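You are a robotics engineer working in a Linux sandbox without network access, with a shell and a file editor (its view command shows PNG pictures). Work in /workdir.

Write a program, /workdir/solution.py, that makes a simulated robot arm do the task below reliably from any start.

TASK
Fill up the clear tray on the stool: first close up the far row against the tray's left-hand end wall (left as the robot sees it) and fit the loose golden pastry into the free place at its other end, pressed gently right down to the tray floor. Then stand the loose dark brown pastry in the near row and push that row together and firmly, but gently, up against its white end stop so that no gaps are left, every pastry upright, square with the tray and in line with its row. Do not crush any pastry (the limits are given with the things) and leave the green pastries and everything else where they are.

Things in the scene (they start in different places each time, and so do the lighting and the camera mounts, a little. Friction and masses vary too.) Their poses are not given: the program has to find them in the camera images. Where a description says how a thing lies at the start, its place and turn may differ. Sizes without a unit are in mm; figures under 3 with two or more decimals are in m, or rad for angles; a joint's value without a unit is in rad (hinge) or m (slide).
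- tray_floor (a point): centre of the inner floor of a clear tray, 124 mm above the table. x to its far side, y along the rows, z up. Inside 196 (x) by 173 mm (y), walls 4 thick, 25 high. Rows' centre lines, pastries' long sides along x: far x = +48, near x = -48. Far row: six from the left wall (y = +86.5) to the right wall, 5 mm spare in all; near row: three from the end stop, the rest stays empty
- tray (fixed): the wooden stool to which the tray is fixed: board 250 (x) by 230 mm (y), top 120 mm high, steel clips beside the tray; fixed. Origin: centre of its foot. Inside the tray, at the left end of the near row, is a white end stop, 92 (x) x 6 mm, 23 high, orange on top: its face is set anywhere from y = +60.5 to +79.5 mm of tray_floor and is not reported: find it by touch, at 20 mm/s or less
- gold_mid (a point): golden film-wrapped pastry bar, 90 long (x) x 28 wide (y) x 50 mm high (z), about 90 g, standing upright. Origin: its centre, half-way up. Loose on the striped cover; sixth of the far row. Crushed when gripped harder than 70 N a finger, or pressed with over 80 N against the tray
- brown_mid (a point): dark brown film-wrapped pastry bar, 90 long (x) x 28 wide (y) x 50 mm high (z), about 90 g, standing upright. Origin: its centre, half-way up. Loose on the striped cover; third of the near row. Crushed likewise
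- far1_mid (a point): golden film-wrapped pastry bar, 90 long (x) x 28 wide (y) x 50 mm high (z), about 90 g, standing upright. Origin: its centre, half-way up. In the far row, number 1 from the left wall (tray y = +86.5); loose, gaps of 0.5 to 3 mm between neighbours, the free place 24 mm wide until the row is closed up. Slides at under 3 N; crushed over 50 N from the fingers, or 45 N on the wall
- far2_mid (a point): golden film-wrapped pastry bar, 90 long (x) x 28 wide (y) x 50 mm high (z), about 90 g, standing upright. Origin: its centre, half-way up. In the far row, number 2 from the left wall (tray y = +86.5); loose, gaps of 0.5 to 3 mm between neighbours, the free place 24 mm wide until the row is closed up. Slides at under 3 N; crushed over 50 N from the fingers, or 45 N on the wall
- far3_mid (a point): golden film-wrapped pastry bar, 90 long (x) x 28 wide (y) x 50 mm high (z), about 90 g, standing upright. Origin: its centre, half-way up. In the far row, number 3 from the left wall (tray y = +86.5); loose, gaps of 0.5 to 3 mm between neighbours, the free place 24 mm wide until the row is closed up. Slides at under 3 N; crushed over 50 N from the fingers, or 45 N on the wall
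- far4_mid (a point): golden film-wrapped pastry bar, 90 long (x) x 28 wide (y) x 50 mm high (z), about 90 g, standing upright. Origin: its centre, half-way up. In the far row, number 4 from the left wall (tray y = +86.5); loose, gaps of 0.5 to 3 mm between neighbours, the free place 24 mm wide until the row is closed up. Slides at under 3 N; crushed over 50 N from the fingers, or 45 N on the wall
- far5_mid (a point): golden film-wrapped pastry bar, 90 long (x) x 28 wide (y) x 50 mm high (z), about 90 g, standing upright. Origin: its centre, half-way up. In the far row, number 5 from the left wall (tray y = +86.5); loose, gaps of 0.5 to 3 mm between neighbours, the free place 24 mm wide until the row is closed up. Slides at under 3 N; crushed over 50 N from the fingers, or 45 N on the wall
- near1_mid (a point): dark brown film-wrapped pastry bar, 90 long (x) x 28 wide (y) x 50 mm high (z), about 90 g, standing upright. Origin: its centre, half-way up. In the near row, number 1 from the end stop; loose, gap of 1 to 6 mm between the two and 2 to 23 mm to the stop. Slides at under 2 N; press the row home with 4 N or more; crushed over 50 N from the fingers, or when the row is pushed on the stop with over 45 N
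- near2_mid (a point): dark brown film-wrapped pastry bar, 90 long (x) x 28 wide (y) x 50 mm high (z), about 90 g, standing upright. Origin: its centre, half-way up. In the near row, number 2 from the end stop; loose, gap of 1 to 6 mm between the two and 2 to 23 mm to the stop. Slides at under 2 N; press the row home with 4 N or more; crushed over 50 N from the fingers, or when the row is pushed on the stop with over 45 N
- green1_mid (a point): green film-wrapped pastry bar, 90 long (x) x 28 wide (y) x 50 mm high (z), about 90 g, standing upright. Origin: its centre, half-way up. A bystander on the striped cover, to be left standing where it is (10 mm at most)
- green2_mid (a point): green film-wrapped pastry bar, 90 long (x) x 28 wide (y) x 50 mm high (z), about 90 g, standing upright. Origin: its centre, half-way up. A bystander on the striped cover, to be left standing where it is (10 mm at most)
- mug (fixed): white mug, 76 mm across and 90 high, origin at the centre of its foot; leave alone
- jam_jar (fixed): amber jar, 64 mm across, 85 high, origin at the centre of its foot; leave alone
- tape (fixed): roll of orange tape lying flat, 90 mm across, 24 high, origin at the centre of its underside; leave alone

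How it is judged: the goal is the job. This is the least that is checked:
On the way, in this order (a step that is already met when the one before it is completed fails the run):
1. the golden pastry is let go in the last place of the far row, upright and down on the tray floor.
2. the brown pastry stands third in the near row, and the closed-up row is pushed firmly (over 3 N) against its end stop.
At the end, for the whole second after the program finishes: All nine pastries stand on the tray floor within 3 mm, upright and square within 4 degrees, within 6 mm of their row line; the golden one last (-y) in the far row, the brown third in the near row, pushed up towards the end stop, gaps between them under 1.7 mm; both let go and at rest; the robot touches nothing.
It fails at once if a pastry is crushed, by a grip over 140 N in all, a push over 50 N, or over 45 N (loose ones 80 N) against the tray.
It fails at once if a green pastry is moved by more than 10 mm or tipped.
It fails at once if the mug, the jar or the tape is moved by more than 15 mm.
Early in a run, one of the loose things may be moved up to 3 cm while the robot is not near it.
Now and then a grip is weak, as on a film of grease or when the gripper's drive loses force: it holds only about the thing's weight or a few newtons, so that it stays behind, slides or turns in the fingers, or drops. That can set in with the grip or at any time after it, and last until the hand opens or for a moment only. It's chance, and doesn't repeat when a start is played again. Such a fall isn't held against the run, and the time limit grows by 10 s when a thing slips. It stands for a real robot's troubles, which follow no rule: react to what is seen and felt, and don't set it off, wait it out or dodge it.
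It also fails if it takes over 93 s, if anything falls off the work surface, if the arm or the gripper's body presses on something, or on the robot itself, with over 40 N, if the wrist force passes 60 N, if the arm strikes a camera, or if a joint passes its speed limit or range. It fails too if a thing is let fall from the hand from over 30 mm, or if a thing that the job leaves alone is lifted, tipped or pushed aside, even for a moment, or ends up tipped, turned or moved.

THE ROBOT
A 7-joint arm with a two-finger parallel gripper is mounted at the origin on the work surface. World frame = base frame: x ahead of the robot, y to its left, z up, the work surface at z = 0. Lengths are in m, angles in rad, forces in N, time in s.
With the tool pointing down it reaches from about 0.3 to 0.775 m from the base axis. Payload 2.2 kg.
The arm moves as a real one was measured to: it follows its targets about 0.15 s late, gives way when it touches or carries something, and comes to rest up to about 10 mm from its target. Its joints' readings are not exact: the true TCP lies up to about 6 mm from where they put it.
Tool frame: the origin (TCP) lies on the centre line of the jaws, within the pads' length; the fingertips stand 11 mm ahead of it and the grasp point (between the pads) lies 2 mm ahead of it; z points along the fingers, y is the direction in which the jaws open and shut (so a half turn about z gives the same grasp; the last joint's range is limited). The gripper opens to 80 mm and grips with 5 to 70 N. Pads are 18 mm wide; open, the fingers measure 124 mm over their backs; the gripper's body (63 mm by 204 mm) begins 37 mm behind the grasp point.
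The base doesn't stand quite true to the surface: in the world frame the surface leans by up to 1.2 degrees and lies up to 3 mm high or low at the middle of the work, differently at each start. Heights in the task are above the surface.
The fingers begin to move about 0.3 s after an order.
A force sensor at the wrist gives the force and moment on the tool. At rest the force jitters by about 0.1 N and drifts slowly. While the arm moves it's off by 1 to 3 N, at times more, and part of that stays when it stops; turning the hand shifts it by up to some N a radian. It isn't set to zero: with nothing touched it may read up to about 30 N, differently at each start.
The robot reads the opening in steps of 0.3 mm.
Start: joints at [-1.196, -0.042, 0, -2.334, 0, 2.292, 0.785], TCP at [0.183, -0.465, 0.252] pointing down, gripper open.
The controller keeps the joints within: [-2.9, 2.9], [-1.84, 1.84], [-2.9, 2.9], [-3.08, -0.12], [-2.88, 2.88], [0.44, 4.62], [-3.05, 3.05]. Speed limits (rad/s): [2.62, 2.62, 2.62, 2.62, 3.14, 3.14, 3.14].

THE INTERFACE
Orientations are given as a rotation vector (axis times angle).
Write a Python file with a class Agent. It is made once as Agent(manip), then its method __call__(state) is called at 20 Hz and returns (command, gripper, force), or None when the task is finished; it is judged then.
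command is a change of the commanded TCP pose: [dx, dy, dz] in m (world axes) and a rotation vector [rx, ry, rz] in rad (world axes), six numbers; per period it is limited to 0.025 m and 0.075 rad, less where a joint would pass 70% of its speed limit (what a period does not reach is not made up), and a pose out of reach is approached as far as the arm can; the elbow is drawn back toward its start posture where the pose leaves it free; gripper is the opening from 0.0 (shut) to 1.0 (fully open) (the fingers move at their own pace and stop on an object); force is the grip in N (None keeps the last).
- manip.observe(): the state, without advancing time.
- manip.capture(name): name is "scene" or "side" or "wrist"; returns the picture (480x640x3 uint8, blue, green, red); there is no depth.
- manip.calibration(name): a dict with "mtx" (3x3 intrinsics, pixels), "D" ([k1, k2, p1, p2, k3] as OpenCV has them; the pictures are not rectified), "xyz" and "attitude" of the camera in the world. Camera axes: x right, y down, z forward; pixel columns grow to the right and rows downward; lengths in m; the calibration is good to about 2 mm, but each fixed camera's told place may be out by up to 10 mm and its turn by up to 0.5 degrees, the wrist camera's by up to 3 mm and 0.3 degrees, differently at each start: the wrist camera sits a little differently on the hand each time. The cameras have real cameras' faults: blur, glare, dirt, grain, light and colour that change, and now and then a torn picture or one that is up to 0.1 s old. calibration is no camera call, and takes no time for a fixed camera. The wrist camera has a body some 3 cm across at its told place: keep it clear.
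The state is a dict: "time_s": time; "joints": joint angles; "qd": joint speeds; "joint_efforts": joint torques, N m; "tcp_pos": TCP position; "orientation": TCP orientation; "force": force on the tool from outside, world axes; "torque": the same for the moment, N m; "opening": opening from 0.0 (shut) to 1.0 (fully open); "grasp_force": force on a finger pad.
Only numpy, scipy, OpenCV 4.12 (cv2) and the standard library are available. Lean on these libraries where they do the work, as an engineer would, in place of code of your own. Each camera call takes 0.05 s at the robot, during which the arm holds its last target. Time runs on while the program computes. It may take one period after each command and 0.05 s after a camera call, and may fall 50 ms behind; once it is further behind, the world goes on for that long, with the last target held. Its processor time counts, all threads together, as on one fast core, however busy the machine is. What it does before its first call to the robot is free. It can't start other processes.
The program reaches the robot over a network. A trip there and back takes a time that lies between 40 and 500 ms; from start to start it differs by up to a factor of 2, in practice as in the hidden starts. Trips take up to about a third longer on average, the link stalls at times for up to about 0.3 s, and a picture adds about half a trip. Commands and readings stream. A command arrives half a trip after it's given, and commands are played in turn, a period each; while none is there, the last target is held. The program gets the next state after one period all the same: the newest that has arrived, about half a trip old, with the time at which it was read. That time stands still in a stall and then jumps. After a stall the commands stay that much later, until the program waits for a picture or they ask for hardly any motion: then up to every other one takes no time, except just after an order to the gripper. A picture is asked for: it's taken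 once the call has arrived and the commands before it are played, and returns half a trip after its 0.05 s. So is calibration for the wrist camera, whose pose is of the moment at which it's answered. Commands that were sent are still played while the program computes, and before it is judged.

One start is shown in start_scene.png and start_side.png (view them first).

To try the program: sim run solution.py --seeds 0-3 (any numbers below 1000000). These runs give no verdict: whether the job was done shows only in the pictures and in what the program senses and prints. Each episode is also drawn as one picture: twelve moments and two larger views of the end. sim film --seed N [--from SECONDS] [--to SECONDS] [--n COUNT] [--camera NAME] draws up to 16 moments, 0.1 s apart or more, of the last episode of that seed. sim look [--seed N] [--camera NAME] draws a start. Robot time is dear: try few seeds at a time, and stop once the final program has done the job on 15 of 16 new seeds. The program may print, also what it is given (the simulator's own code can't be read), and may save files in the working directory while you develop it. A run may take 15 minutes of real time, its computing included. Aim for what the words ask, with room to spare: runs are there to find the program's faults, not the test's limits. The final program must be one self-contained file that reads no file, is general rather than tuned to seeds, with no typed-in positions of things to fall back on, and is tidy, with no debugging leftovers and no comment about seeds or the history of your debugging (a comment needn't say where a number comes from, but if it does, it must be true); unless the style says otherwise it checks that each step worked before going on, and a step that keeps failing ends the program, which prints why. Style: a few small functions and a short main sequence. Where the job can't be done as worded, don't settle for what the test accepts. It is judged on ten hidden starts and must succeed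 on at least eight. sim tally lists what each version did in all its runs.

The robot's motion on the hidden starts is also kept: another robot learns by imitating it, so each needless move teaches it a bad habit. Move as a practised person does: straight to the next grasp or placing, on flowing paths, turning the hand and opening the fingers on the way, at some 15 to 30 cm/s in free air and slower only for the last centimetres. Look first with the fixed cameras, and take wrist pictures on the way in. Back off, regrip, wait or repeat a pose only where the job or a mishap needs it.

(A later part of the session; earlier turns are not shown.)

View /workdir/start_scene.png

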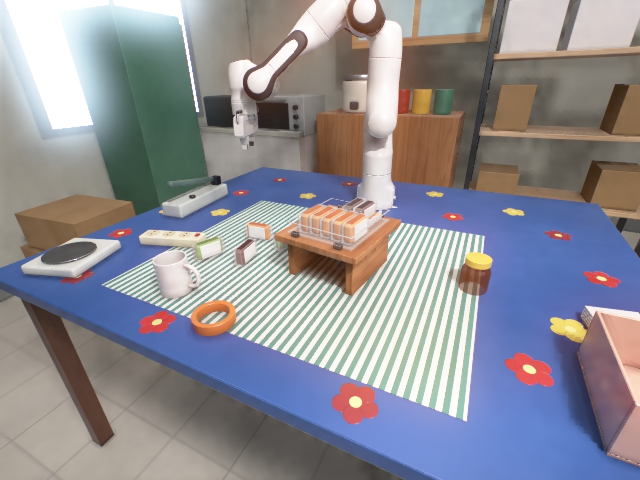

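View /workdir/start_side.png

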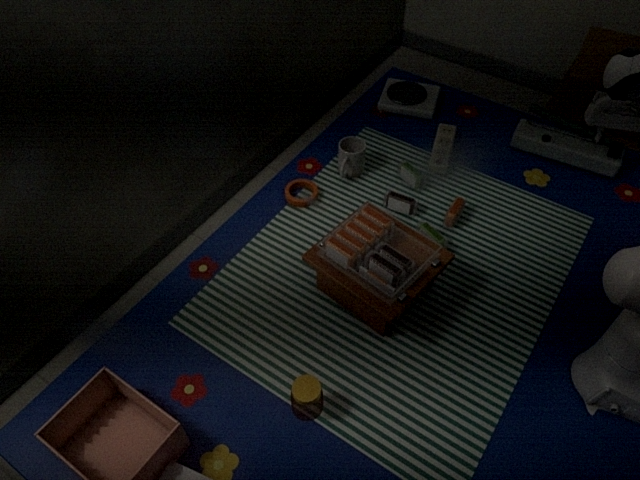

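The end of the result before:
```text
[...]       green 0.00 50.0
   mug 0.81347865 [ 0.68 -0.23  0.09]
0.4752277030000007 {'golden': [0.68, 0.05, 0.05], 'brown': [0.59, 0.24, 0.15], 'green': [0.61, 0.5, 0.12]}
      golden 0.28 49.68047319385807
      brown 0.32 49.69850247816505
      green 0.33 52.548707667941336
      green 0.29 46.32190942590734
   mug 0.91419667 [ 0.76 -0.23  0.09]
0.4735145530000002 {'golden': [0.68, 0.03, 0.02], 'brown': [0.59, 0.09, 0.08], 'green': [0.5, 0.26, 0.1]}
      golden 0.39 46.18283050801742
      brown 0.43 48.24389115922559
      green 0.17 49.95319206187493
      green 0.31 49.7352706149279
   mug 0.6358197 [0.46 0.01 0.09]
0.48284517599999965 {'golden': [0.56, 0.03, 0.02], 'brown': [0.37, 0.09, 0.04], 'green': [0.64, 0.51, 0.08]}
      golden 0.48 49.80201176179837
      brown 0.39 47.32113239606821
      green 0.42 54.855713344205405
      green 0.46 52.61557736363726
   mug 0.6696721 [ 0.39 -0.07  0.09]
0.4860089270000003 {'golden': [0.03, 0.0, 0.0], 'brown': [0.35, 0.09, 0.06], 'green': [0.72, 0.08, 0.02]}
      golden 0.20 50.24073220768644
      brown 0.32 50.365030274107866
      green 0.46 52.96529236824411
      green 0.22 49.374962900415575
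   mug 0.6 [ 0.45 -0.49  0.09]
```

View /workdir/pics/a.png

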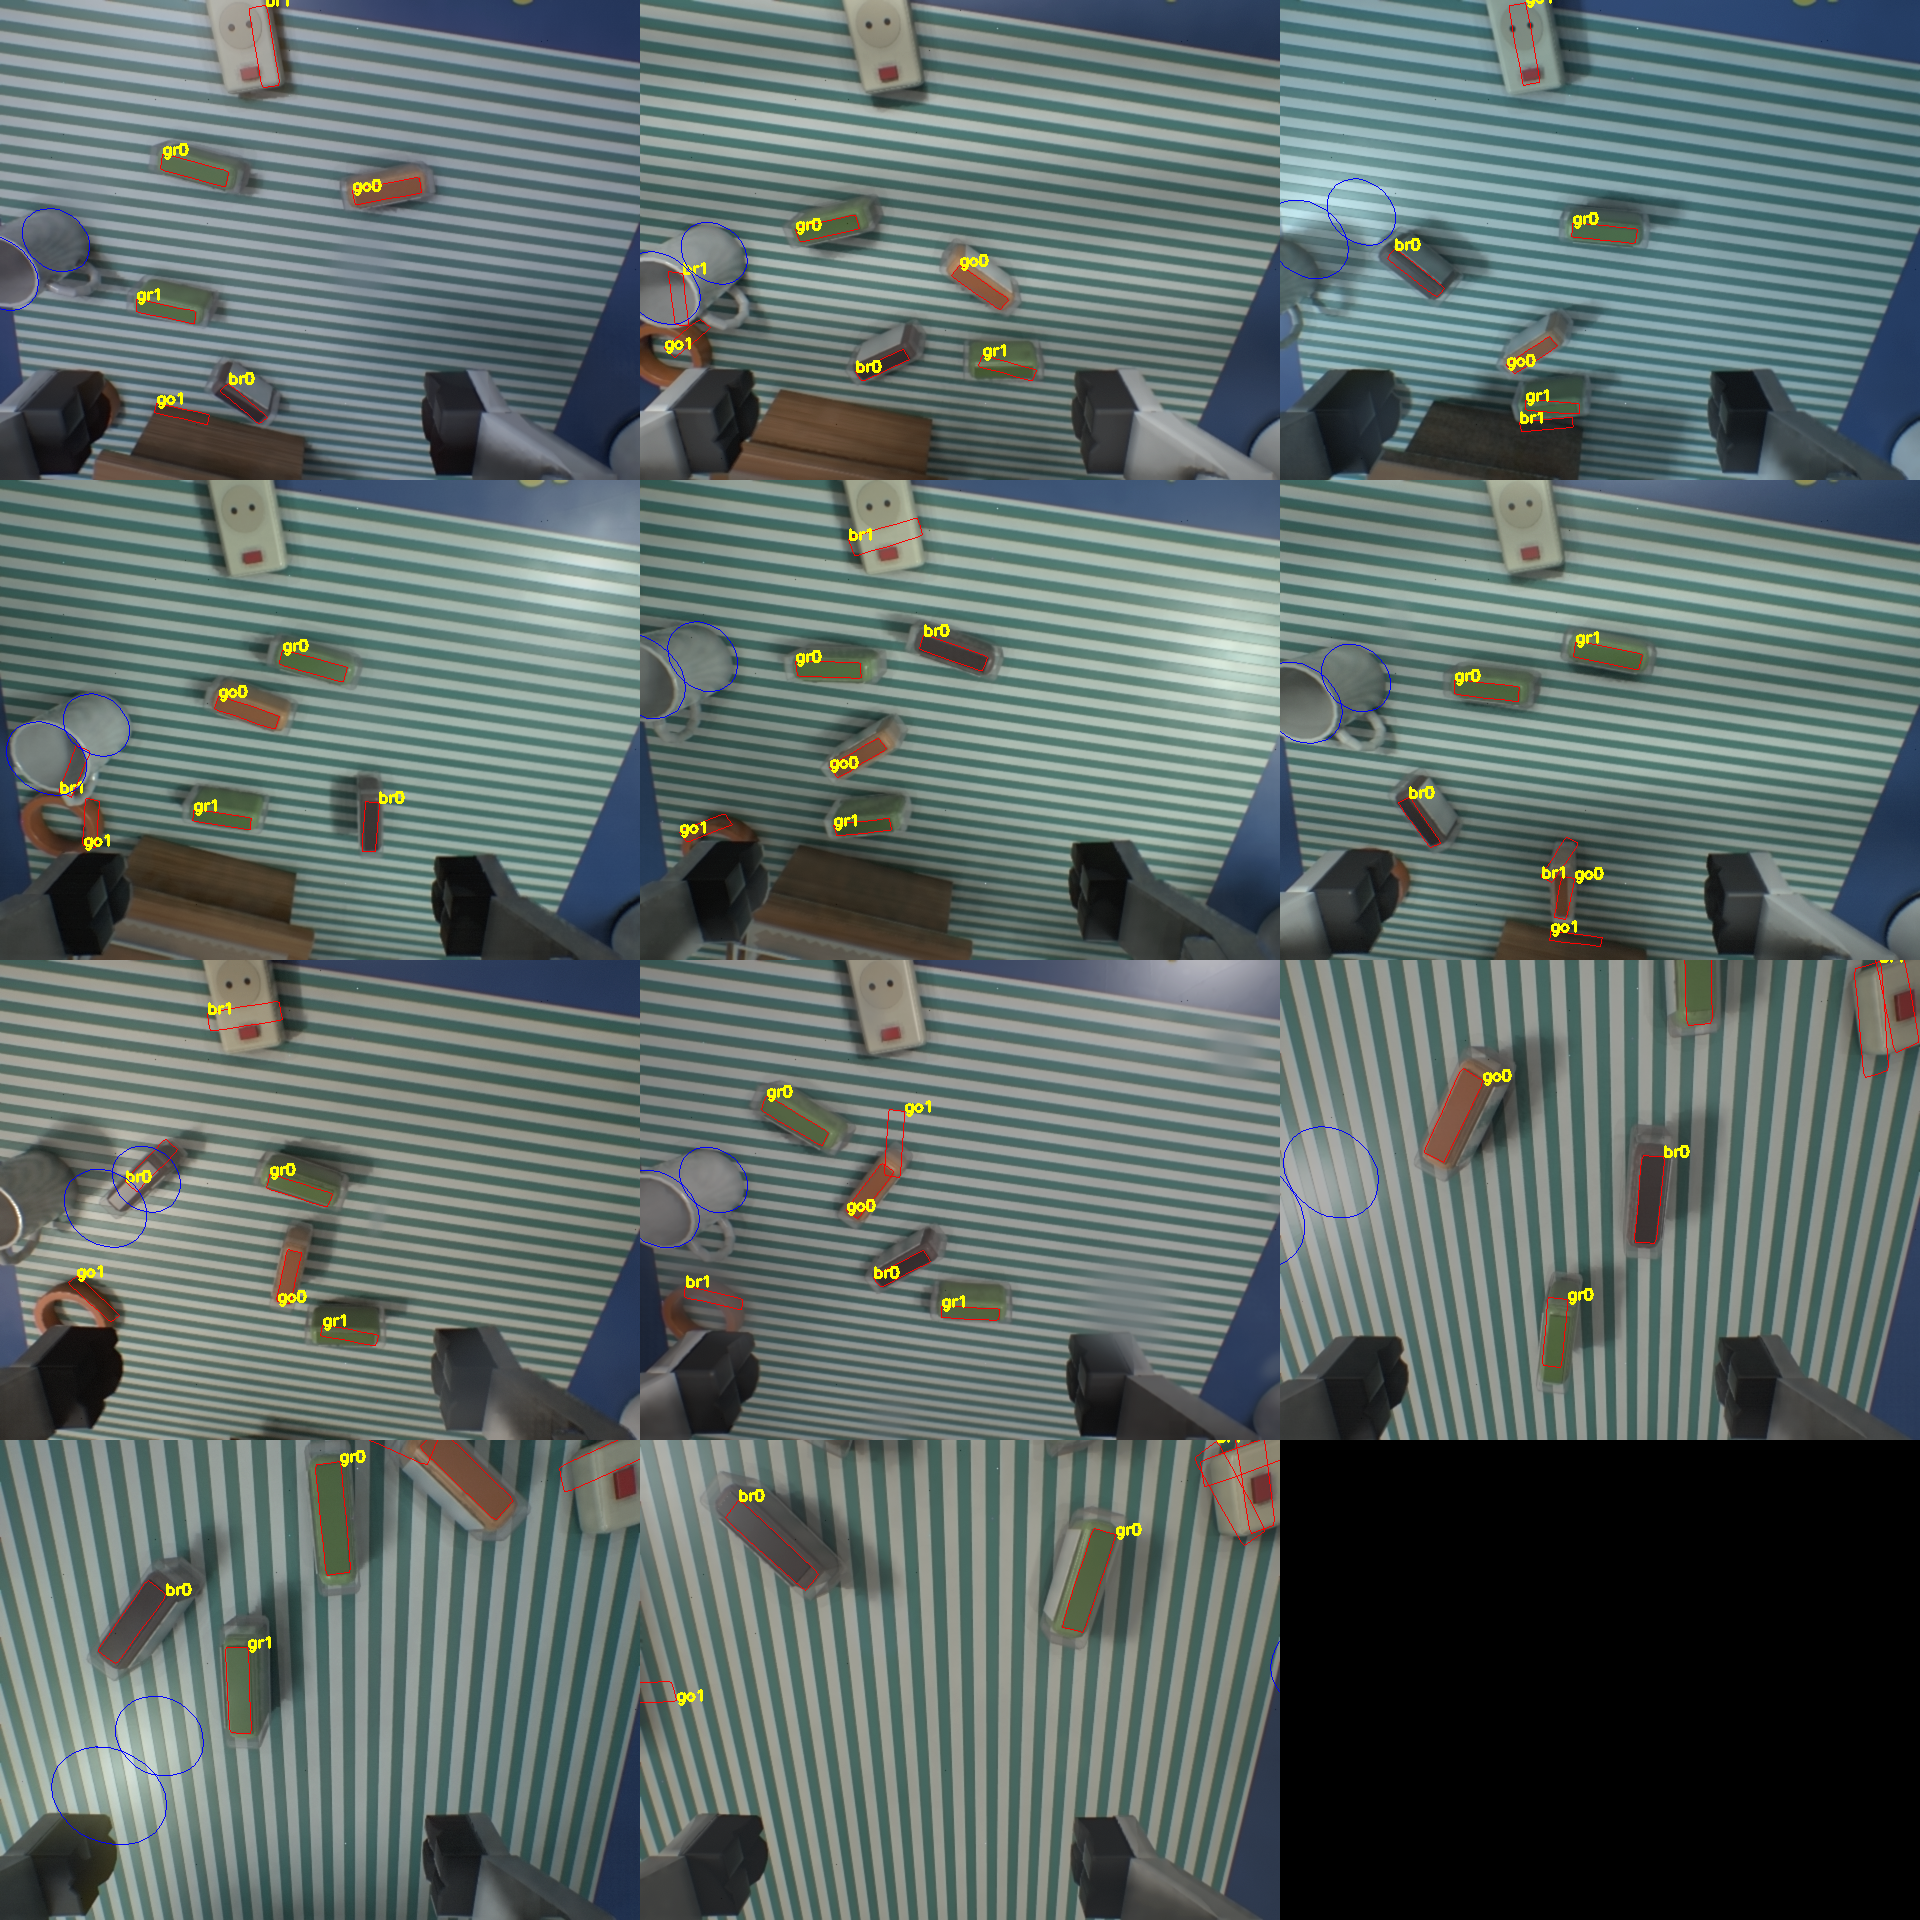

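```bash
cd /workdir; cat > solution.py <<'E'
"""Fill the pastry tray: close up the far row, fit the golden bar, then add the brown bar and push its row home.

A pose is [x, y, z, roll, pitch, yaw]. The hand's pose is that of the tool frame turned so that z points up,
a pastry's is that of the label on its top, and the tray's is that of the centre of its floor.
Everything that moves the robot is a generator which yields one command per period.
"""
import itertools

import cv2
import numpy as np
from scipy.ndimage import gaussian_filter1d, maximum_filter1d
from scipy.optimize import least_squares
from scipy.spatial.transform import Rotation

cv2.setNumThreads(1)

PERIOD = 0.05
FAST, SLOW, CREEP = 0.27, 0.05, 0.016           # speeds: free air, last centimetres, by touch
TIP, FINGER_HALF, JAWS = 0.011, 0.009, 0.080    # fingertips below the TCP, half a pad's width, full opening
LENGTH, WIDTH, HEIGHT = 0.090, 0.028, 0.050     # of a pastry
LABEL = np.array([0.0315, 0.0076])              # half sizes of the label on its top
BOARD = np.array([0.125, 0.115])                # half sizes of the stool's board
FLOOR, WALL_Y, WALL_TOP, ROW_X = 0.124, 0.0865, 0.025, 0.048
STOP_Y = (0.0605, 0.0795)
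GRIP_DEPTH = {"golden": 0.010, "brown": 0.014}  # fingertips below the pastry's top
HOVER = 0.105                                   # TCP above a pastry's top when looking at it


class Failure(Exception):
    """A step that could not be made to work."""


# ---------------------------------------------------------------- geometry

def pose(x=0.0, y=0.0, z=0.0, roll=0.0, pitch=0.0, yaw=0.0):
    return np.array([x, y, z, roll, pitch, yaw], float)


def turn(p):
    return Rotation.from_euler("xyz", p[3:])


def to_world(p, points):
    return points @ turn(p).as_matrix().T + p[:3]


def to_local(p, points):
    return (points - p[:3]) @ turn(p).as_matrix()


def compose(a, b):
    return np.r_[to_world(a, b[:3]), (turn(a) * turn(b)).as_euler("xyz")]


def inverse(p):
    return np.r_[to_local(p, np.zeros(3)), turn(p).inv().as_euler("xyz")]


def wrap(angle, period=2 * np.pi):
    return (angle + period / 2) % period - period / 2


def plane(centre, half, step):
    """A level grid of points."""
    x, y = (np.arange(-np.ceil(h / step), np.ceil(h / step) + 1) * step for h in half)
    return np.dstack([*np.meshgrid(x, y, indexing="ij"), np.zeros((len(x), len(y)))]) + centre


def outline(half, z, nx, ny):
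    """The sides of a level rectangle, cut into short pieces."""
    corners = np.c_[np.array([[1, -1], [1, 1], [-1, 1], [-1, -1], [1, -1]]) * half, np.full(5, z)]
    cuts = [np.linspace(0.95 * a + 0.05 * b, 0.05 * a + 0.95 * b, n + 1)
            for a, b, n in zip(corners, corners[1:], (ny, nx, ny, nx))]
    return np.vstack([np.stack([c[:-1], c[1:]], 1) for c in cuts])


def box_distance(points, p, half):
    """Level distance of points from a rectangle, negative inside it."""
    d = np.abs(to_local(p, points)[..., :2]) - half
    return np.linalg.norm(d.clip(0), axis=-1) + d.max(-1).clip(None, 0)


# ---------------------------------------------------------------- vision

RIM = outline((0.101, 0.0895), WALL_TOP, 10, 10)
TRAY_EDGES = np.vstack([RIM, outline(BOARD - 0.001, -0.004, 10, 10)])
LABEL_EDGES = outline(LABEL, 0.0, 4, 2)
PROFILE_STEP = 0.0002
FINGER_ROW = 362                                # the wrist picture is clear of the fingers above this row
PAD_OUTLINES = (                                # of the open pads, in pixels, for a camera that sits as told
    np.array([[72, 371], [113, 371], [118, 383], [114, 392], [122, 402], [123, 414], [117, 434], [105, 443],
              [104, 452], [92, 471], [56, 472], [40, 412], [36, 410]]),
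    np.array([[475, 372], [435, 373], [432, 385], [435, 395], [430, 402], [430, 417], [433, 436], [439, 442],
              [439, 452], [445, 473], [480, 473], [490, 413], [496, 412]]))
OPPONENTS = np.float32([[0, -1, 1], [1, -1, 0], [0, 1, 0]]).T   # log BGR to redness, blueness, lightness


class View:
    """A picture, in log colours, and the camera that took it."""

    def __init__(self, image, calibration, opening=JAWS):
        self.log = np.log(cv2.GaussianBlur(np.float32(image), (0, 0), 0.7) + np.float32(0.1 * image.mean() + 1))
        self.K, self.D, self.xyz = calibration["mtx"], calibration["D"], calibration["xyz"]
        self.R = Rotation.from_rotvec(calibration["attitude"]).as_matrix()
        self.opening = opening

    def project(self, points):
        q = (points - self.xyz) @ self.R
        xy = q[..., :2] / np.maximum(q[..., 2:], 1e-3)
        r2 = np.minimum(xy[..., :1] ** 2 + xy[..., 1:] ** 2, 1.5)
        k1, k2, p1, p2, k3 = self.D
        xy = xy * (1 + r2 * (k1 + r2 * (k2 + r2 * k3)) + 2 * xy @ [[p2], [p1]]) + r2 * [p2, p1]
        return xy * self.K.diagonal()[:2] + self.K[:2, 2]

    def sample(self, points):
        """Log colours at a grid of points, and which of the points a wrist camera sees past the fingers."""
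        uv = np.float32(self.project(points))
        u, v = uv[..., 0], uv[..., 1]
        seen = (u > 0) & (u < 639) & (v > 0) & (v < 479) & ((v < FINGER_ROW) | (abs(u - 280) < 1700 * self.opening))
        return cv2.remap(self.log, uv, None, cv2.INTER_LINEAR, borderMode=cv2.BORDER_REPLICATE), seen

    def opponents(self, log):
        """Redness, blueness and lightness relative to the striped cover, which fills most of a wrist picture."""
        cover = np.median(cv2.GaussianBlur(self.log[:FINGER_ROW:4, ::4], (0, 0), 4) @ OPPONENTS, (0, 1))
        return np.moveaxis(log @ OPPONENTS - cover, 2, 0)


def camera_shift(view, hand):
    """How far the wrist camera sits from its told place, from where it sees the open pads; None if unclear."""
    edges = (cv2.Sobel(view.log, -1, 1, 0) ** 2 + cv2.Sobel(view.log, -1, 0, 1) ** 2).sum(2)[300:] ** 0.25
    edges = np.pad(edges, ((0, 30), (0, 0)), constant_values=np.median(edges[-40:]))
    shifts, reach = [], 22
    for pad in PAD_OUTLINES:
        pad = pad - [0, 300]
        drawn = cv2.GaussianBlur(cv2.polylines(np.zeros_like(edges), [pad], True, 1.0), (0, 0), 1.2)
        (u0, v0), (u1, v1) = pad.min(0) - 5, pad.max(0) + 5
        match = cv2.matchTemplate(edges[v0 - reach:v1 + reach, u0 - reach:u1 + reach], drawn[v0:v1, u0:u1],
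                                  cv2.TM_CCOEFF_NORMED)
        _, score, _, at = cv2.minMaxLoc(cv2.resize(match, None, fx=5, fy=5, interpolation=cv2.INTER_CUBIC))
        if score < 0.3:
            return None
        shifts.append((np.array(at) - 2) / 5 - reach)
    pads = to_world(hand, np.array([[0.004, 0.045, 0], [0.004, -0.045, 0]]))
    fit = least_squares(lambda d: (view.project(pads - d) - view.project(pads) - shifts).ravel(), np.zeros(3))
    return fit.x if np.abs(fit.fun).max() < 2 and np.linalg.norm(fit.x) < 0.005 else None


def find_stool(views):
    """The tray's rough pose: the board is the one large patch that is reddish to both fixed cameras."""
    step = 0.005
    points, warm = plane([0.55, 0, FLOOR], (0.4, 0.6), step), []
    for view in views:
        red = cv2.GaussianBlur(view.sample(points)[0] @ OPPONENTS[:, 0], (0, 0), 1)
        low, high = np.percentile(red[40:-40, 50:-50], [50, 94])
        warm.append(np.clip(2 * (red - low) / (high - low), 0, 1))
    yaws, scores = np.radians(np.arange(-30, 31, 3)), []
    for yaw in yaws:
        d = box_distance(plane(0, (0.2, 0.2), step), pose(yaw=yaw), BOARD)
        inside, around = d < 0, (d >= 0) & (d < 0.025)
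        scores.append(cv2.filter2D(np.minimum(*warm), -1, inside / inside.sum() - around / around.sum()))
    k, i, j = np.unravel_index(np.argmax(scores), np.shape(scores))
    return pose(*points[i, j], yaw=yaws[k]) if scores[k][i, j] > 0.3 else None


def label_kernels(yaw, step):
    """Filters for a label's long edges, its short edges and its plain inside."""
    x, y = np.moveaxis(np.abs(to_local(pose(yaw=yaw), plane(0, (0.035, 0.035), step))[..., :2]) - LABEL, 2, 0)
    sides, ends, inside = (np.float32(k / k.sum()) for k in (
        np.exp(-(y / step) ** 2) * (x < -0.001), np.exp(-(x / step) ** 2) * (y < -0.001), (x < -0.002) & (y < -0.0025)))
    return 0.7 * (sides - 1.3 * inside), 0.3 * (ends - 1.3 * inside), inside


LABEL_YAWS = np.radians(np.arange(-90, 90, 7.5))
SEARCH_STEP = 0.0025
LABEL_KERNELS = [label_kernels(yaw, SEARCH_STEP) for yaw in LABEL_YAWS]


def find_pastries(view, centre, half, tray):
    """Rough poses of the upright pastries on the cover around a point, by name."""
    points = plane(centre, half, SEARCH_STEP)
    log, seen = view.sample(points)
    red, blue, light = view.opponents(log)
    colour = np.dstack([
        np.minimum((red - 0.15) / 0.25, -blue / 0.12),
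        np.minimum.reduce([(red - 0.06) / 0.14, (blue + 0.12) / 0.1, (0.5 - red) / 0.1, np.maximum(0.5, 0.6 - light)]),
        np.minimum(-blue / 0.22, (0.25 - red) / 0.2)]).clip(0, 1) * seen[..., None]
    around = cv2.blur(colour, (48, 48))
    gx, gy = cv2.Sobel(log, -1, 0, 1, scale=1 / 8), cv2.Sobel(log, -1, 1, 0, scale=1 / 8)
    xx, xy, yy = (gx * gx).sum(2) * seen, (gx * gy).sum(2) * seen, (gy * gy).sum(2) * seen
    scores = []
    for yaw, (sides, ends, inside) in zip(np.float32(LABEL_YAWS), LABEL_KERNELS):
        along = np.cos(yaw) ** 2 * xx + np.sin(2 * yaw) * xy + np.sin(yaw) ** 2 * yy
        slopes = np.sqrt(np.abs([xx + yy - along, along]))
        edge = sum(cv2.filter2D(g / (g + 0.05), -1, k) for g, k in zip(slopes, (sides, ends)))
        scores.append((0.3 + edge[..., None]) * (cv2.filter2D(colour, -1, inside) - around).clip(0))
    scores = np.array(scores)
    best = scores.max(0) * (box_distance(points, tray, BOARD) > 0.03)[..., None]
    found = {}
    for name, k in (("golden", 0), ("green", 2), ("other green", 2), ("brown", 1)):
        i, j = np.unravel_index(best[..., k].argmax(), seen.shape)
        if best[i, j, k] > (0.18 if name == "brown" else 0.3):
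            found[name] = pose(*points[i, j], yaw=LABEL_YAWS[scores[:, i, j, k].argmax()])
            best[box_distance(points, found[name], (0.06, 0.03)) < 0] = 0
    return found


def find_mug(view, centre, half):
    """The mug's place: colourless and without stripes from its foot to its rim. None if it is not in sight."""
    step, hull = 0.004, []
    for z in (0.005, 0.045, 0.085):
        points = plane([*centre[:2], z], half, step)
        log, seen = view.sample(points)
        red, blue, _ = view.opponents(log)
        stripes = cv2.blur(np.abs(red - cv2.blur(red, (3, 3))), (3, 3))
        white = np.minimum.reduce([(red + 0.02) / 0.08, (0.3 - red) / 0.08, (0.12 - abs(blue)) / 0.05,
                                   (0.025 - stripes) / 0.012])
        hull.append(np.where(seen, white.clip(0, 1), 0.5))
    disc = np.float32(cv2.getStructuringElement(cv2.MORPH_ELLIPSE, (19, 19)))
    _, score, _, (j, i) = cv2.minMaxLoc(cv2.filter2D(np.min(hull, 0), -1, disc / disc.sum()))
    return pose(*points[i, j]) if score > 0.55 else None


def tray_response(profiles):
    """The rim is a pale band 4 mm wide; at the board's edge the colour turns from wood to cover."""
    slope = gaussian_filter1d(profiles, 3, axis=1, order=1) / 0.012
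    band = np.minimum(np.roll(slope[..., 0], 10, 1), -np.roll(slope[..., 0], -10, 1))
    response = np.vstack([band[:len(RIM)], (slope[..., 0] - slope[..., 1])[len(RIM):]]).clip(0)
    return response / (response + 1)


def label_response(profiles):
    """A label's edge is the first one outside a plain patch."""
    slope = np.linalg.norm(gaussian_filter1d(profiles, 1.5, axis=1, order=1), axis=2)
    slope /= slope + 0.025
    return slope - 0.7 * np.roll(maximum_filter1d(slope, 13, axis=1), 13, 1)


def fit_outline(view, edges, respond, guess, span, sigma, rounds, pivot=(0, 0, 0)):
    """Fit a model's edges to a wrist picture: grid searches within span, then least squares with prior sigma.

    Height is varied along the line of sight through the pivot. Returns the pose and a quality from 0 to 1.
    """
    middles, rows, sigma = edges.mean(1), np.arange(len(edges)), np.array(sigma)
    normals = np.cross(edges[:, 1] - edges[:, 0], [0, 0, 1])
    normals /= np.linalg.norm(normals, axis=1, keepdims=True)
    strips, p = np.linspace(edges[:, 0], edges[:, 1], 8, axis=1), guess
    for scale in rounds:
        n = int((1.3 * scale * max(span[:2]) + 0.005) / PROFILE_STEP)
        across = np.arange(-n, n + 1) * PROFILE_STEP
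        points = to_world(p, strips[:, :, None] + normals[:, None, None] * across[:, None])
        log, seen = view.sample(points.reshape(-1, len(across), 3))
        seen = seen[:, n].reshape(-1, 8).all(1)
        response = respond(log.reshape(len(edges), 8, -1, 3).mean(1)) * seen[:, None]
        eye = to_local(p, view.xyz)
        sight = normals - np.outer(((eye - middles) * normals).sum(1) / (eye - middles)[:, 2], [0, 0, 1])
        basis = np.eye(6)
        basis[2, :3] = (eye - pivot) / (eye - pivot)[2]
        jacobian = np.c_[sight, np.cross(middles, sight)] @ basis.T

        def responses(change):
            return response[rows, np.clip(np.rint(change @ jacobian.T / PROFILE_STEP).astype(int) + n, 0, 2 * n)]

        change, prior = np.zeros(6), (guess - p) * [0, 0, 1, 1, 1, 0]
        for pair in ([1, 5], [0, 2], [1, 5]):
            trials = np.tile(change, (41 * 41, 1))
            trials[:, pair] = plane(0, (20, 20), 1)[..., :2].reshape(-1, 2) / 20 * scale * np.take(span, pair)
            change = trials[np.argmax(responses(trials).sum(1) - 0.05 * ((trials[:, 2] - prior[2]) / sigma[2]) ** 2)]
        start, p = p, compose(p, change @ basis)
    near = (response * (np.abs(across - (jacobian @ change)[:, None]) < 0.0008)).clip(0)
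    peak = (near - 0.8 * near.max(1, keepdims=True)).clip(1e-9)
    offsets = peak @ across / peak.sum(1)
    for _ in range(4):
        weighted = jacobian.T * near.max(1) / (1 + ((jacobian @ change - offsets) / 0.0003) ** 2) ** 2 / 0.0002 ** 2
        change = np.linalg.solve(weighted @ jacobian + np.diag(sigma ** -2), weighted @ offsets + prior / sigma ** 2)
    return compose(start, change @ basis), responses(change).sum() / max(seen.sum(), len(edges) / 2)


def fit_tray(view, guess):
    return fit_outline(view, TRAY_EDGES, tray_response, guess, span=(0.025, 0.025, 0.015, 0, 0, 0.1),
                       sigma=(1, 1, 0.008, 0.007, 0.007, 1), rounds=(1, 0.3, 0.1), pivot=(0, -WALL_Y, WALL_TOP))


def fit_label(view, guess, reach=0.006, height=0.004):
    return fit_outline(view, LABEL_EDGES, label_response, guess, span=(reach, reach, 2.5 * height, 0, 0, 0.15),
                       sigma=(0.01, 0.01, height, 1e-4, 1e-4, 0.1), rounds=(1, 0.25))


# ---------------------------------------------------------------- motion

class Robot:
    """Smooth paths, trimmed so that the yielding arm really follows them, and the wrist camera."""

    LAG = 0.22
    FLIP = Rotation.from_euler("x", np.pi)

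    def __init__(self, manip):
        self.manip, self.state = manip, manip.observe()
        self.goal = pose()
        self.goal = self.sent = self.pose()
        self.trim, self.history = np.zeros(6), [np.r_[-1, self.goal]]
        self.jaws, self.mount, self.lens = JAWS, None, None

    def pose(self):
        attitude = Rotation.from_rotvec(self.state["orientation"]) * self.FLIP
        return self.unwound(np.r_[self.state["tcp_pos"], attitude.as_euler("xyz")])

    def unwound(self, p):
        """The same pose, its yaw written as the wrist has to turn to it."""
        middle = np.arctan2(p[1], p[0]) + np.pi / 4
        return np.r_[p[:5], middle + wrap(p[5] - middle)]

    def can_turn_to(self, p):
        return abs(self.unwound(p)[5] - np.arctan2(p[1], p[0]) - np.pi / 4) < 2.93

    def opening(self):
        return self.state["opening"] * JAWS

    def step(self, goal, pressing=None):
        """One period. No trim is learnt along an axis on which the arm is moving fast, or pressing."""
        now = self.state["time_s"]
        self.goal, self.history = goal, self.history[-30:] + [np.r_[now, goal]]
        times, *columns = np.transpose(self.history)
        before, due, after = np.transpose([np.interp(now - self.LAG + np.array([-0.1, 0, 0.1]), times, c) for c in columns])
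        pace = np.abs(after - before) / 0.2 / np.repeat([0.04, 0.15], 3)
        error = due - self.pose()
        if pressing is not None:
            error[:3] -= pressing * (pressing @ error[:3])
        self.trim += 0.12 * error / (1 + pace ** 2) / (1 + pace @ pace / 25)
        self.trim = self.trim.clip(np.repeat([-0.014, -0.06], 3), np.repeat([0.014, 0.06], 3))
        previous, self.sent = self.sent, goal + self.trim
        command = np.r_[self.sent[:3] - previous[:3], (turn(self.sent) * turn(previous).inv()).as_rotvec()]
        yield command, self.jaws / JAWS, 30.0

    def path(self, way, speeds):
        """Goals, one a period, through the waypoints, with the corners rounded."""
        way = np.array([self.goal, *map(self.unwound, way)])
        legs = np.diff(way, axis=0)
        times = np.maximum(np.linalg.norm(legs[:, :3], axis=1) / speeds, np.linalg.norm(legs[:, 3:], axis=1) / 1.25)
        times, window = np.r_[0, np.cumsum(times)], np.hanning(10)[1:-1]
        ticks = np.arange(2 - len(window), times[-1] / PERIOD + len(window)) * PERIOD
        return np.transpose([np.convolve(np.interp(ticks, times, c), window / window.sum(), "valid") for c in way.T])

    def move(self, *way, speeds=FAST):
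        for goal in self.path(way, speeds):
            yield from self.step(goal)

    def lower(self, *way, speeds):
        """Move down through the waypoints; stop and return False if something is in the way."""
        rest = self.state["force"][2]
        for goal in [*self.path(way, speeds), *[self.unwound(way[-1])] * 4]:
            if self.state["force"][2] - rest > 6:
                return False
            yield from self.step(goal)
        return True

    def press(self, direction, travel, force, speed=CREEP):
        """Creep along a direction until the force is felt; False if it is not within the travel."""
        rest, start = self.state["force"], self.pose()
        for _ in range(int((travel + 0.003 * force) / speed / PERIOD) + 8):
            if (rest - self.state["force"]) @ direction > force:
                return True
            if (self.pose() - start)[:3] @ direction > travel:
                break
            yield from self.step(self.goal + pose(*direction * speed * PERIOD), direction)
        return False

    def wait(self, seconds, pressing=None, until=lambda: False):
        for _ in range(round(seconds / PERIOD)):
            if until():
                break
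            yield from self.step(self.goal, pressing)

    def settle(self, tolerance=0.0015, seconds=0.8):
        yield from self.wait(seconds, until=lambda: np.linalg.norm((self.goal - self.pose())[:3]) < tolerance)

    def set_jaws(self, opening, pressing=None):
        """Order an opening and wait until the fingers have reached it or grip something."""
        self.jaws = opening
        yield from self.wait(0.35, pressing)
        yield from self.wait(0.8, pressing, lambda: abs(self.opening() - opening) < 0.002
                             or (opening < self.opening() and self.state["grasp_force"] > 20))

    def calibrate(self):
        """Find the wrist camera's true place on the hand."""
        self.lens = self.manip.calibration("wrist")
        told = np.r_[self.lens["xyz"], Rotation.from_rotvec(self.lens["attitude"]).as_euler("xyz")]
        for _ in range(3):
            shift = camera_shift(View(self.manip.capture("wrist"), self.lens), self.pose())
            if shift is not None:
                told[:3] += shift
                break
        self.mount = compose(inverse(self.pose()), told)

    def look(self):
        image = self.manip.capture("wrist")
        self.state = self.manip.observe()
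        camera = compose(self.pose(), self.mount)
        return View(image, dict(self.lens, xyz=camera[:3], attitude=turn(camera).as_rotvec()), self.opening())


def route(robot, tray, target, hanging=0.0):
    """Waypoints straight to the target that rise over the stool, with room for what hangs below the fingertips."""
    way = np.linspace(robot.unwound(robot.goal), robot.unwound(target), 13)
    lift = tray[2] + HEIGHT + TIP + hanging + 0.02 - 0.6 * (box_distance(way[:, :3], tray, BOARD) - 0.07).clip(0)
    way[:, 2] = np.maximum.reduce([way[:, 2], lift, np.full(len(way), min(0.15, target[2]))])
    return [*way, target]


# ---------------------------------------------------------------- grasps

def hand_points():
    """Points on the underside of the hand: fingertips opened for a grasp, body and camera."""
    tips = [outline((FINGER_HALF, 0.0075), -TIP, 1, 1).reshape(-1, 3) + [0, y, 0] for y in (-0.0275, 0.0275)]
    body = [outline((0.0315, y), 0.035, 3, 8).reshape(-1, 3) for y in (0.102, 0.08, 0.06, 0.04)]
    return np.vstack([*tips, *body, outline((0.02, 0.02), 0.06, 1, 1).reshape(-1, 3) + [0.074, -0.014, 0]])


def grasp_choices():
    """Grasps relative to a pastry's top, the plainest first: off-centre, leaning or askew only where needed."""
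    choices = itertools.product((0, 0.012, -0.012, 0.024, -0.024), np.radians([0, 5, -5, 10, -10, 16, -16, 22, -22]),
                                np.radians([0, 15, -15, 30, -30, 45, -45]))
    return sorted(((abs(x) / 0.012 + abs(roll) / 0.06 + abs(yaw) / 0.1, pose(x, roll=roll, yaw=yaw))
                   for x, roll, yaw in choices), key=lambda choice: choice[0])


HAND_POINTS, GRASP_CHOICES = hand_points(), grasp_choices()


def clearance(hand, obstacles):
    """The least room between the hand and obstacles given as (pose, half sizes, corner radius, top)."""
    points = to_world(hand, HAND_POINTS)
    return min(np.maximum(box_distance(points, p, half) - radius, points[:, 2] - top).min()
               for p, half, radius, top in obstacles)


def choose_grasp(robot, tray, things, name):
    """The plainest grasp with room for the hand, or else the one with most room."""
    top = things[name]
    table = top[2] - HEIGHT
    obstacles = [(tray, BOARD, 0, tray[2] - 0.004), (tray, (0.112, 0.092), 0, tray[2] + HEIGHT)]
    for other, p in things.items():
        if other == "mug":
            obstacles.append((p, (0, 0), 0.04, table + 0.09))
        elif other != name:
            obstacles.append((p, (LENGTH / 2, WIDTH / 2), 0, top[2]))
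    best, least = None, np.inf
    for awkward, choice in GRASP_CHOICES:
        if awkward >= least:
            break
        for half_turn in (0, np.pi):
            hand = robot.unwound(compose(top, choice + pose(z=TIP - GRIP_DEPTH[name], yaw=half_turn)))
            turning = abs(hand[5] - robot.goal[5]) + abs(wrap(hand[5] - tray[5]))
            cost = awkward + 0.3 * turning + 2000 * max(0, 0.005 - clearance(hand, obstacles))
            if robot.can_turn_to(hand) and cost < least:
                best, least = hand, cost
    return best


# ---------------------------------------------------------------- the job

def attempts(what, count=3):
    """Count the tries at a step; running out of them ends the program."""
    yield from range(count)
    raise Failure(f"could not {what}")


def axis(tray, k):
    return turn(tray).as_matrix()[:, k]


def pusher(robot, tray, x):
    """Hand poses for pushing a row, as a function of the fingertips' y and z in the tray.

    The fingers stand side by side along the pastry and lean back, so that their tips touch it, low down.
    """
    sides = [compose(pose(roll=0.09), pose(yaw=yaw)) for yaw in (-np.pi / 2, np.pi / 2)]
    side = next(s for s in sides if robot.can_turn_to(compose(tray, s + pose(x))))
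    return lambda y, z: compose(compose(tray, side + pose(x, y, z)), pose(z=TIP))


def tips_in_tray(robot, tray):
    return to_local(tray, to_world(robot.pose(), np.array([0, 0, -TIP])))


def locate_stool(manip):
    for _ in attempts("find the stool"):
        tray = find_stool([View(manip.capture(name), manip.calibration(name)) for name in ("scene", "side")])
        if tray is not None:
            return tray


def measure_tray(robot, rough):
    """Go over the tray; return its exact pose and the y of the near row's free face."""
    robot.jaws = 0.05
    lean = pusher(robot, rough, 0.042)(-0.045, 0.15)
    yield from robot.move(pose(*lean[:3], yaw=lean[5]))
    for _ in attempts("make out the tray"):
        yield from robot.wait(0.25)
        view = robot.look()
        tray, quality = fit_tray(view, rough)
        near, plainness = max((fit_label(view, compose(tray, pose(-ROW_X, y, HEIGHT)), 0.007, 0.001)
                               for y in (0.013, 0.002, -0.009)), key=lambda fit: fit[1])
        print("tray", tray.round(4), quality, to_local(tray, near[:3]).round(4), plainness)
        if quality > 0.3 and plainness > 0.15:
            return tray, to_local(tray, near[:3])[1] - WIDTH / 2


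def push_row(robot, tray, at, gap_y, face_range, what):
    """Put the fingertips down at gap_y and push the row home; return the y of its free face."""
    for _ in attempts(what):
        if not (yield from robot.lower(at(gap_y - 0.003, 0.066), at(gap_y - 0.003, 0.04), at(gap_y, 0.03), at(gap_y, 0.012),
                                       speeds=[0.2, 0.07, SLOW, SLOW])):
            _, y, z = tips_in_tray(robot, tray)
            print("blocked", y, z)
            gap_y += -0.003 if z > (HEIGHT + WALL_TOP) / 2 else 0.003
            yield from robot.move(at(y, 0.06), speeds=0.1)
            continue
        print("down", tips_in_tray(robot, tray).round(4))
        felt = yield from robot.press(axis(tray, 1), face_range[1] - gap_y, 8)
        yield from robot.wait(0.3, axis(tray, 1))
        face = tips_in_tray(robot, tray)[1] + FINGER_HALF
        print("pushed", felt, face)
        if felt and face > face_range[0] - 0.004:
            return face
        yield from robot.move(at(face - FINGER_HALF - 0.004, 0.012), at(gap_y, 0.06), speeds=0.1)


def withdraw(at, face):
    """Waypoints out of the tray after a push."""
    return [at(face - FINGER_HALF - 0.005, 0.014), at(face - FINGER_HALF - 0.005, 0.06)]


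def pick(robot, tray, things, name, leaving):
    """Leave the tray by the given waypoints and grip a pastry; return its pose in the hand."""
    grasp = choose_grasp(robot, tray, things, name)
    over = pose(*things[name][:2], things[name][2] + HOVER, yaw=grasp[5])
    start = robot.goal
    robot.goal = leaving[-1]
    way = route(robot, tray, over)
    robot.goal = start
    robot.jaws = 0.04
    yield from robot.move(*leaving, *way, speeds=[0.08] + [0.2] * (len(leaving) - 1) + [FAST] * len(way))
    for _ in attempts(f"grip the {name} pastry", 4):
        yield from robot.wait(0.2)
        view = robot.look()
        found = find_pastries(view, things[name][:3], (0.11, 0.11), tray)
        if name not in found:
            continue
        things[name], quality = fit_label(view, np.r_[found[name][:3], 0, 0, found[name][5]])
        print("label", things[name].round(4), quality)
        if quality < 0.2:
            continue
        grasp = choose_grasp(robot, tray, things, name)
        askew = compose(inverse(things[name]), grasp)
        print("grasp", askew.round(3))
        skew = abs(wrap(askew[5], np.pi))
        robot.jaws = min(JAWS, WIDTH / np.cos(skew) + 2 * FINGER_HALF * np.tan(skew) + 0.012)
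        yield from robot.lower(grasp + pose(z=0.06), grasp + pose(z=0.025), grasp, speeds=[0.2, 0.15, SLOW])
        yield from robot.set_jaws(0.0)
        held = compose(inverse(robot.pose()), things[name])
        print("held", held.round(4), robot.opening())
        if abs(robot.opening() - WIDTH) < 0.003:
            del things[name]
            return pose(held[0], 0, held[2])


def carry(robot, tray, held, place):
    """Take the pastry to its place above the tray; return hand poses as a function of its centre's y and base's z."""
    x, y = place

    def at(y, z):
        return compose(compose(tray, pose(x, y, z + HEIGHT)), inverse(held))

    way = route(robot, tray, at(y, 0.07), HEIGHT)
    yield from robot.move(*way, speeds=[0.18] + [FAST] * (len(way) - 1))
    yield from robot.wait(0.25)
    view = robot.look()
    far, q = fit_label(view, compose(tray, pose(ROW_X, -0.0395, HEIGHT)), height=0.001)
    print("far5", to_local(tray, far[:3]).round(4), q, robot.opening())
    return at


def fit_golden(robot, tray, held, face):
    y = face - WIDTH / 2 - 0.0018
    at = yield from carry(robot, tray, held, (ROW_X, y - 0.003))
    low = held[2] + TIP + 0.002
    ok = yield from robot.lower(at(y - 0.003, 0.042), at(y, 0.032), at(y, low), speeds=[0.07, 0.04, 0.04])
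    print("inserted", ok, tips_in_tray(robot, tray).round(4))
    felt = yield from robot.press(axis(tray, 1), 0.004, 1.5, 0.01)
    print("side", felt, tips_in_tray(robot, tray).round(4))
    robot.goal = robot.goal - pose(*axis(tray, 1) * 0.003)
    yield from robot.set_jaws(0.034)
    x, y, z = tips_in_tray(robot, tray)
    robot.jaws = 0.0
    yield from robot.move(compose(tray, pose(ROW_X, y - 0.002, z + TIP + 0.004)), speeds=SLOW)
    yield from robot.set_jaws(0.0)
    felt = yield from robot.press(-axis(tray, 2), 0.012, 4)
    yield from robot.wait(0.2, -axis(tray, 2))
    print("top", felt, tips_in_tray(robot, tray).round(4), robot.opening())
    return [compose(tray, pose(ROW_X, y - 0.002, HEIGHT + TIP + 0.015))]


def stand_brown(robot, tray, held, face):
    y = face - 0.022 - WIDTH / 2
    at = yield from carry(robot, tray, held, (-ROW_X, y))
    ok = yield from robot.lower(at(y, 0.03), at(y, 0.004), speeds=[0.1, SLOW])
    felt = yield from robot.press(-axis(tray, 2), 0.01, 2.5)
    print("stood", ok, felt, tips_in_tray(robot, tray).round(4), held[2] + TIP)
    yield from robot.set_jaws(0.034, -axis(tray, 2))
    yield from robot.move(at(y, 0.03), speeds=0.15)
    return y - WIDTH / 2


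def fill_tray(robot):
    tray = locate_stool(robot.manip)
    robot.calibrate()
    yield from robot.move(pose(0.54, -0.33, 0.37, yaw=-1.45))
    yield from robot.wait(0.1)
    survey = robot.look()
    tray, near_face = yield from measure_tray(robot, tray)
    things = find_pastries(survey, [0.55, -0.23, HEIGHT], (0.24, 0.26), tray)
    mug = find_mug(survey, [0.6, -0.23], (0.28, 0.26))
    if mug is not None:
        things["mug"] = mug
    print(things)

    at = pusher(robot, tray, ROW_X)
    closed = WALL_Y - 5 * WIDTH
    face = yield from push_row(robot, tray, at, -WALL_Y + 0.013, (closed, closed), "close up the far row")
    held = yield from pick(robot, tray, things, "golden", withdraw(at, face))
    leaving = yield from fit_golden(robot, tray, held, closed)

    held = yield from pick(robot, tray, things, "brown", leaving)
    face = yield from stand_brown(robot, tray, held, near_face)
    robot.jaws = 0.04
    at = pusher(robot, tray, -ROW_X)
    face = yield from push_row(robot, tray, at, max(face - FINGER_HALF - 0.005, -WALL_Y + 0.012),
                               np.array(STOP_Y) - 3 * WIDTH, "push the near row home")
    yield from robot.move(*withdraw(at, face), at(face - 0.014, 0.13), speeds=[0.08, 0.2, FAST])
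    yield from robot.wait(0.25)
    robot.look()


class Agent:
    def __init__(self, manip):
        self.robot = Robot(manip)
        self.job = fill_tray(self.robot)

    def __call__(self, state):
        self.robot.state = state
        try:
            return next(self.job, None)
        except Failure as failure:
            print(f"Stopped: {failure}.")
            return None
E
cat > tail.py <<'E'

# ---- development logging
import pickle as _pk, traceback as _tb, builtins as _b
_LOG=[]; _SHOTS=[]; _R=[None]
def print(*a): _b.print('%.2f'%_R[0].state['time_s'],*[round(float(x),4) if isinstance(x,(float,np.floating)) else x for x in a])
_VI=View.__init__
def _vi(s,image,cal,opening=JAWS):
    _VI(s,image,cal,opening); _SHOTS.append((image,dict(cal),opening,_R[0].pose(),_R[0].state['time_s']))
View.__init__=_vi
_A=Agent
class Agent(_A):
    def __init__(s,m): _A.__init__(s,m); _R[0]=s.robot; s.done=False; np.set_printoptions(suppress=True,linewidth=160,precision=4)
    def __call__(s,st):
        try: r=_A.__call__(s,st)
        except Exception: _b.print(_tb.format_exc()); r=None
        _LOG.append((st,s.robot.goal.copy(),s.robot.trim.copy(),s.robot.pose(),s.robot.jaws))
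        if r is None or len(_LOG)%100==0:
            key='%.4f'%_SHOTS[0][1]['xyz'][0]
            _pk.dump((_LOG,_SHOTS),open('data/r_%s.pkl'%key,'wb'))
            if r is None: print('key',key)
        return r
E
cat > dev.sh <<'E'
cat solution.py tail.py > dev.py; sim run dev.py --seeds $1 | grep -v drawn | sed 's/peaks (.*limit)/peaks/'
E
bash dev.sh 0
```

```text
seed 0: ran (38.36 s, 0.53 s of it while the program computed)
  peaks: {'wrist_N': 35.37, 'joint_speed': 0.46}
  printed:
    5.27 tray [ 0.5644  0.2567  0.1294 -0.0058 -0.0057 -0.1462] 0.4194 [-0.0487  0.013   0.05  ] 0.5308
    5.27 {'golden': array([ 0.5125, -0.1175,  0.05  ,  0.    ,  0.    , -0.5236]), 'green': array([ 0.6025, -0.27  ,  0.05  ,  0.    ,  0.    ,  0.1309]), 'other green': array([ 0.3325, -0.17  ,  0.05  ,  0.    ,  0.    , -0.1309]), 'brown': array([ 0.45 , -0.245,  0.05 ,  0.   ,  0.   ,  0.   ]), 'mug': array([ 0.432, -0.074,  0.085,  0.   ,  0.   ,  0.   ])}
    7.52 down [ 0.0482 -0.0733  0.0115]
    9.52 pushed True -0.0504
    11.88 label [ 0.5237 -0.0936  0.0509 -0.      0.     -0.5542] 0.4018
    11.88 grasp [0.    0.    0.001 0.    0.    0.   ]
    14.05 held [-0.0011 -0.0003 -0.0012 -0.0004 -0.0008  0.0018] 0.0276
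    16.57 far5 [ 0.0533 -0.0368  0.05  ] 0.134 0.0276
    17.27 inserted False [ 0.0468 -0.0741  0.0887]
    17.77 side False [ 0.051  -0.0699  0.0883]
    20.82 top True [ 0.0461 -0.0729  0.0671] 0.0276
    23.33 label [ 0.4559 -0.2314  0.0498 -0.      0.     -0.0684] 0.5213
    23.33 grasp [ 0.     0.    -0.003  0.     0.     0.   ]
    25.51 held [-0.0016  0.      0.0035 -0.0051  0.0043  0.0067] 0.0276
    28.88 far5 [ 0.0432 -0.0346  0.05  ] 0.2765 0.0276
    29.98 stood False False [-0.0475 -0.0372  0.0696] 0.0145
    32.98 blocked -0.0717 0.0506
    34.58 blocked -0.0708 0.0513
    36.18 blocked -0.0708 0.0505
    36.88 Stopped: could not push the near row home.
    36.88 key 1.2179
1 run
```

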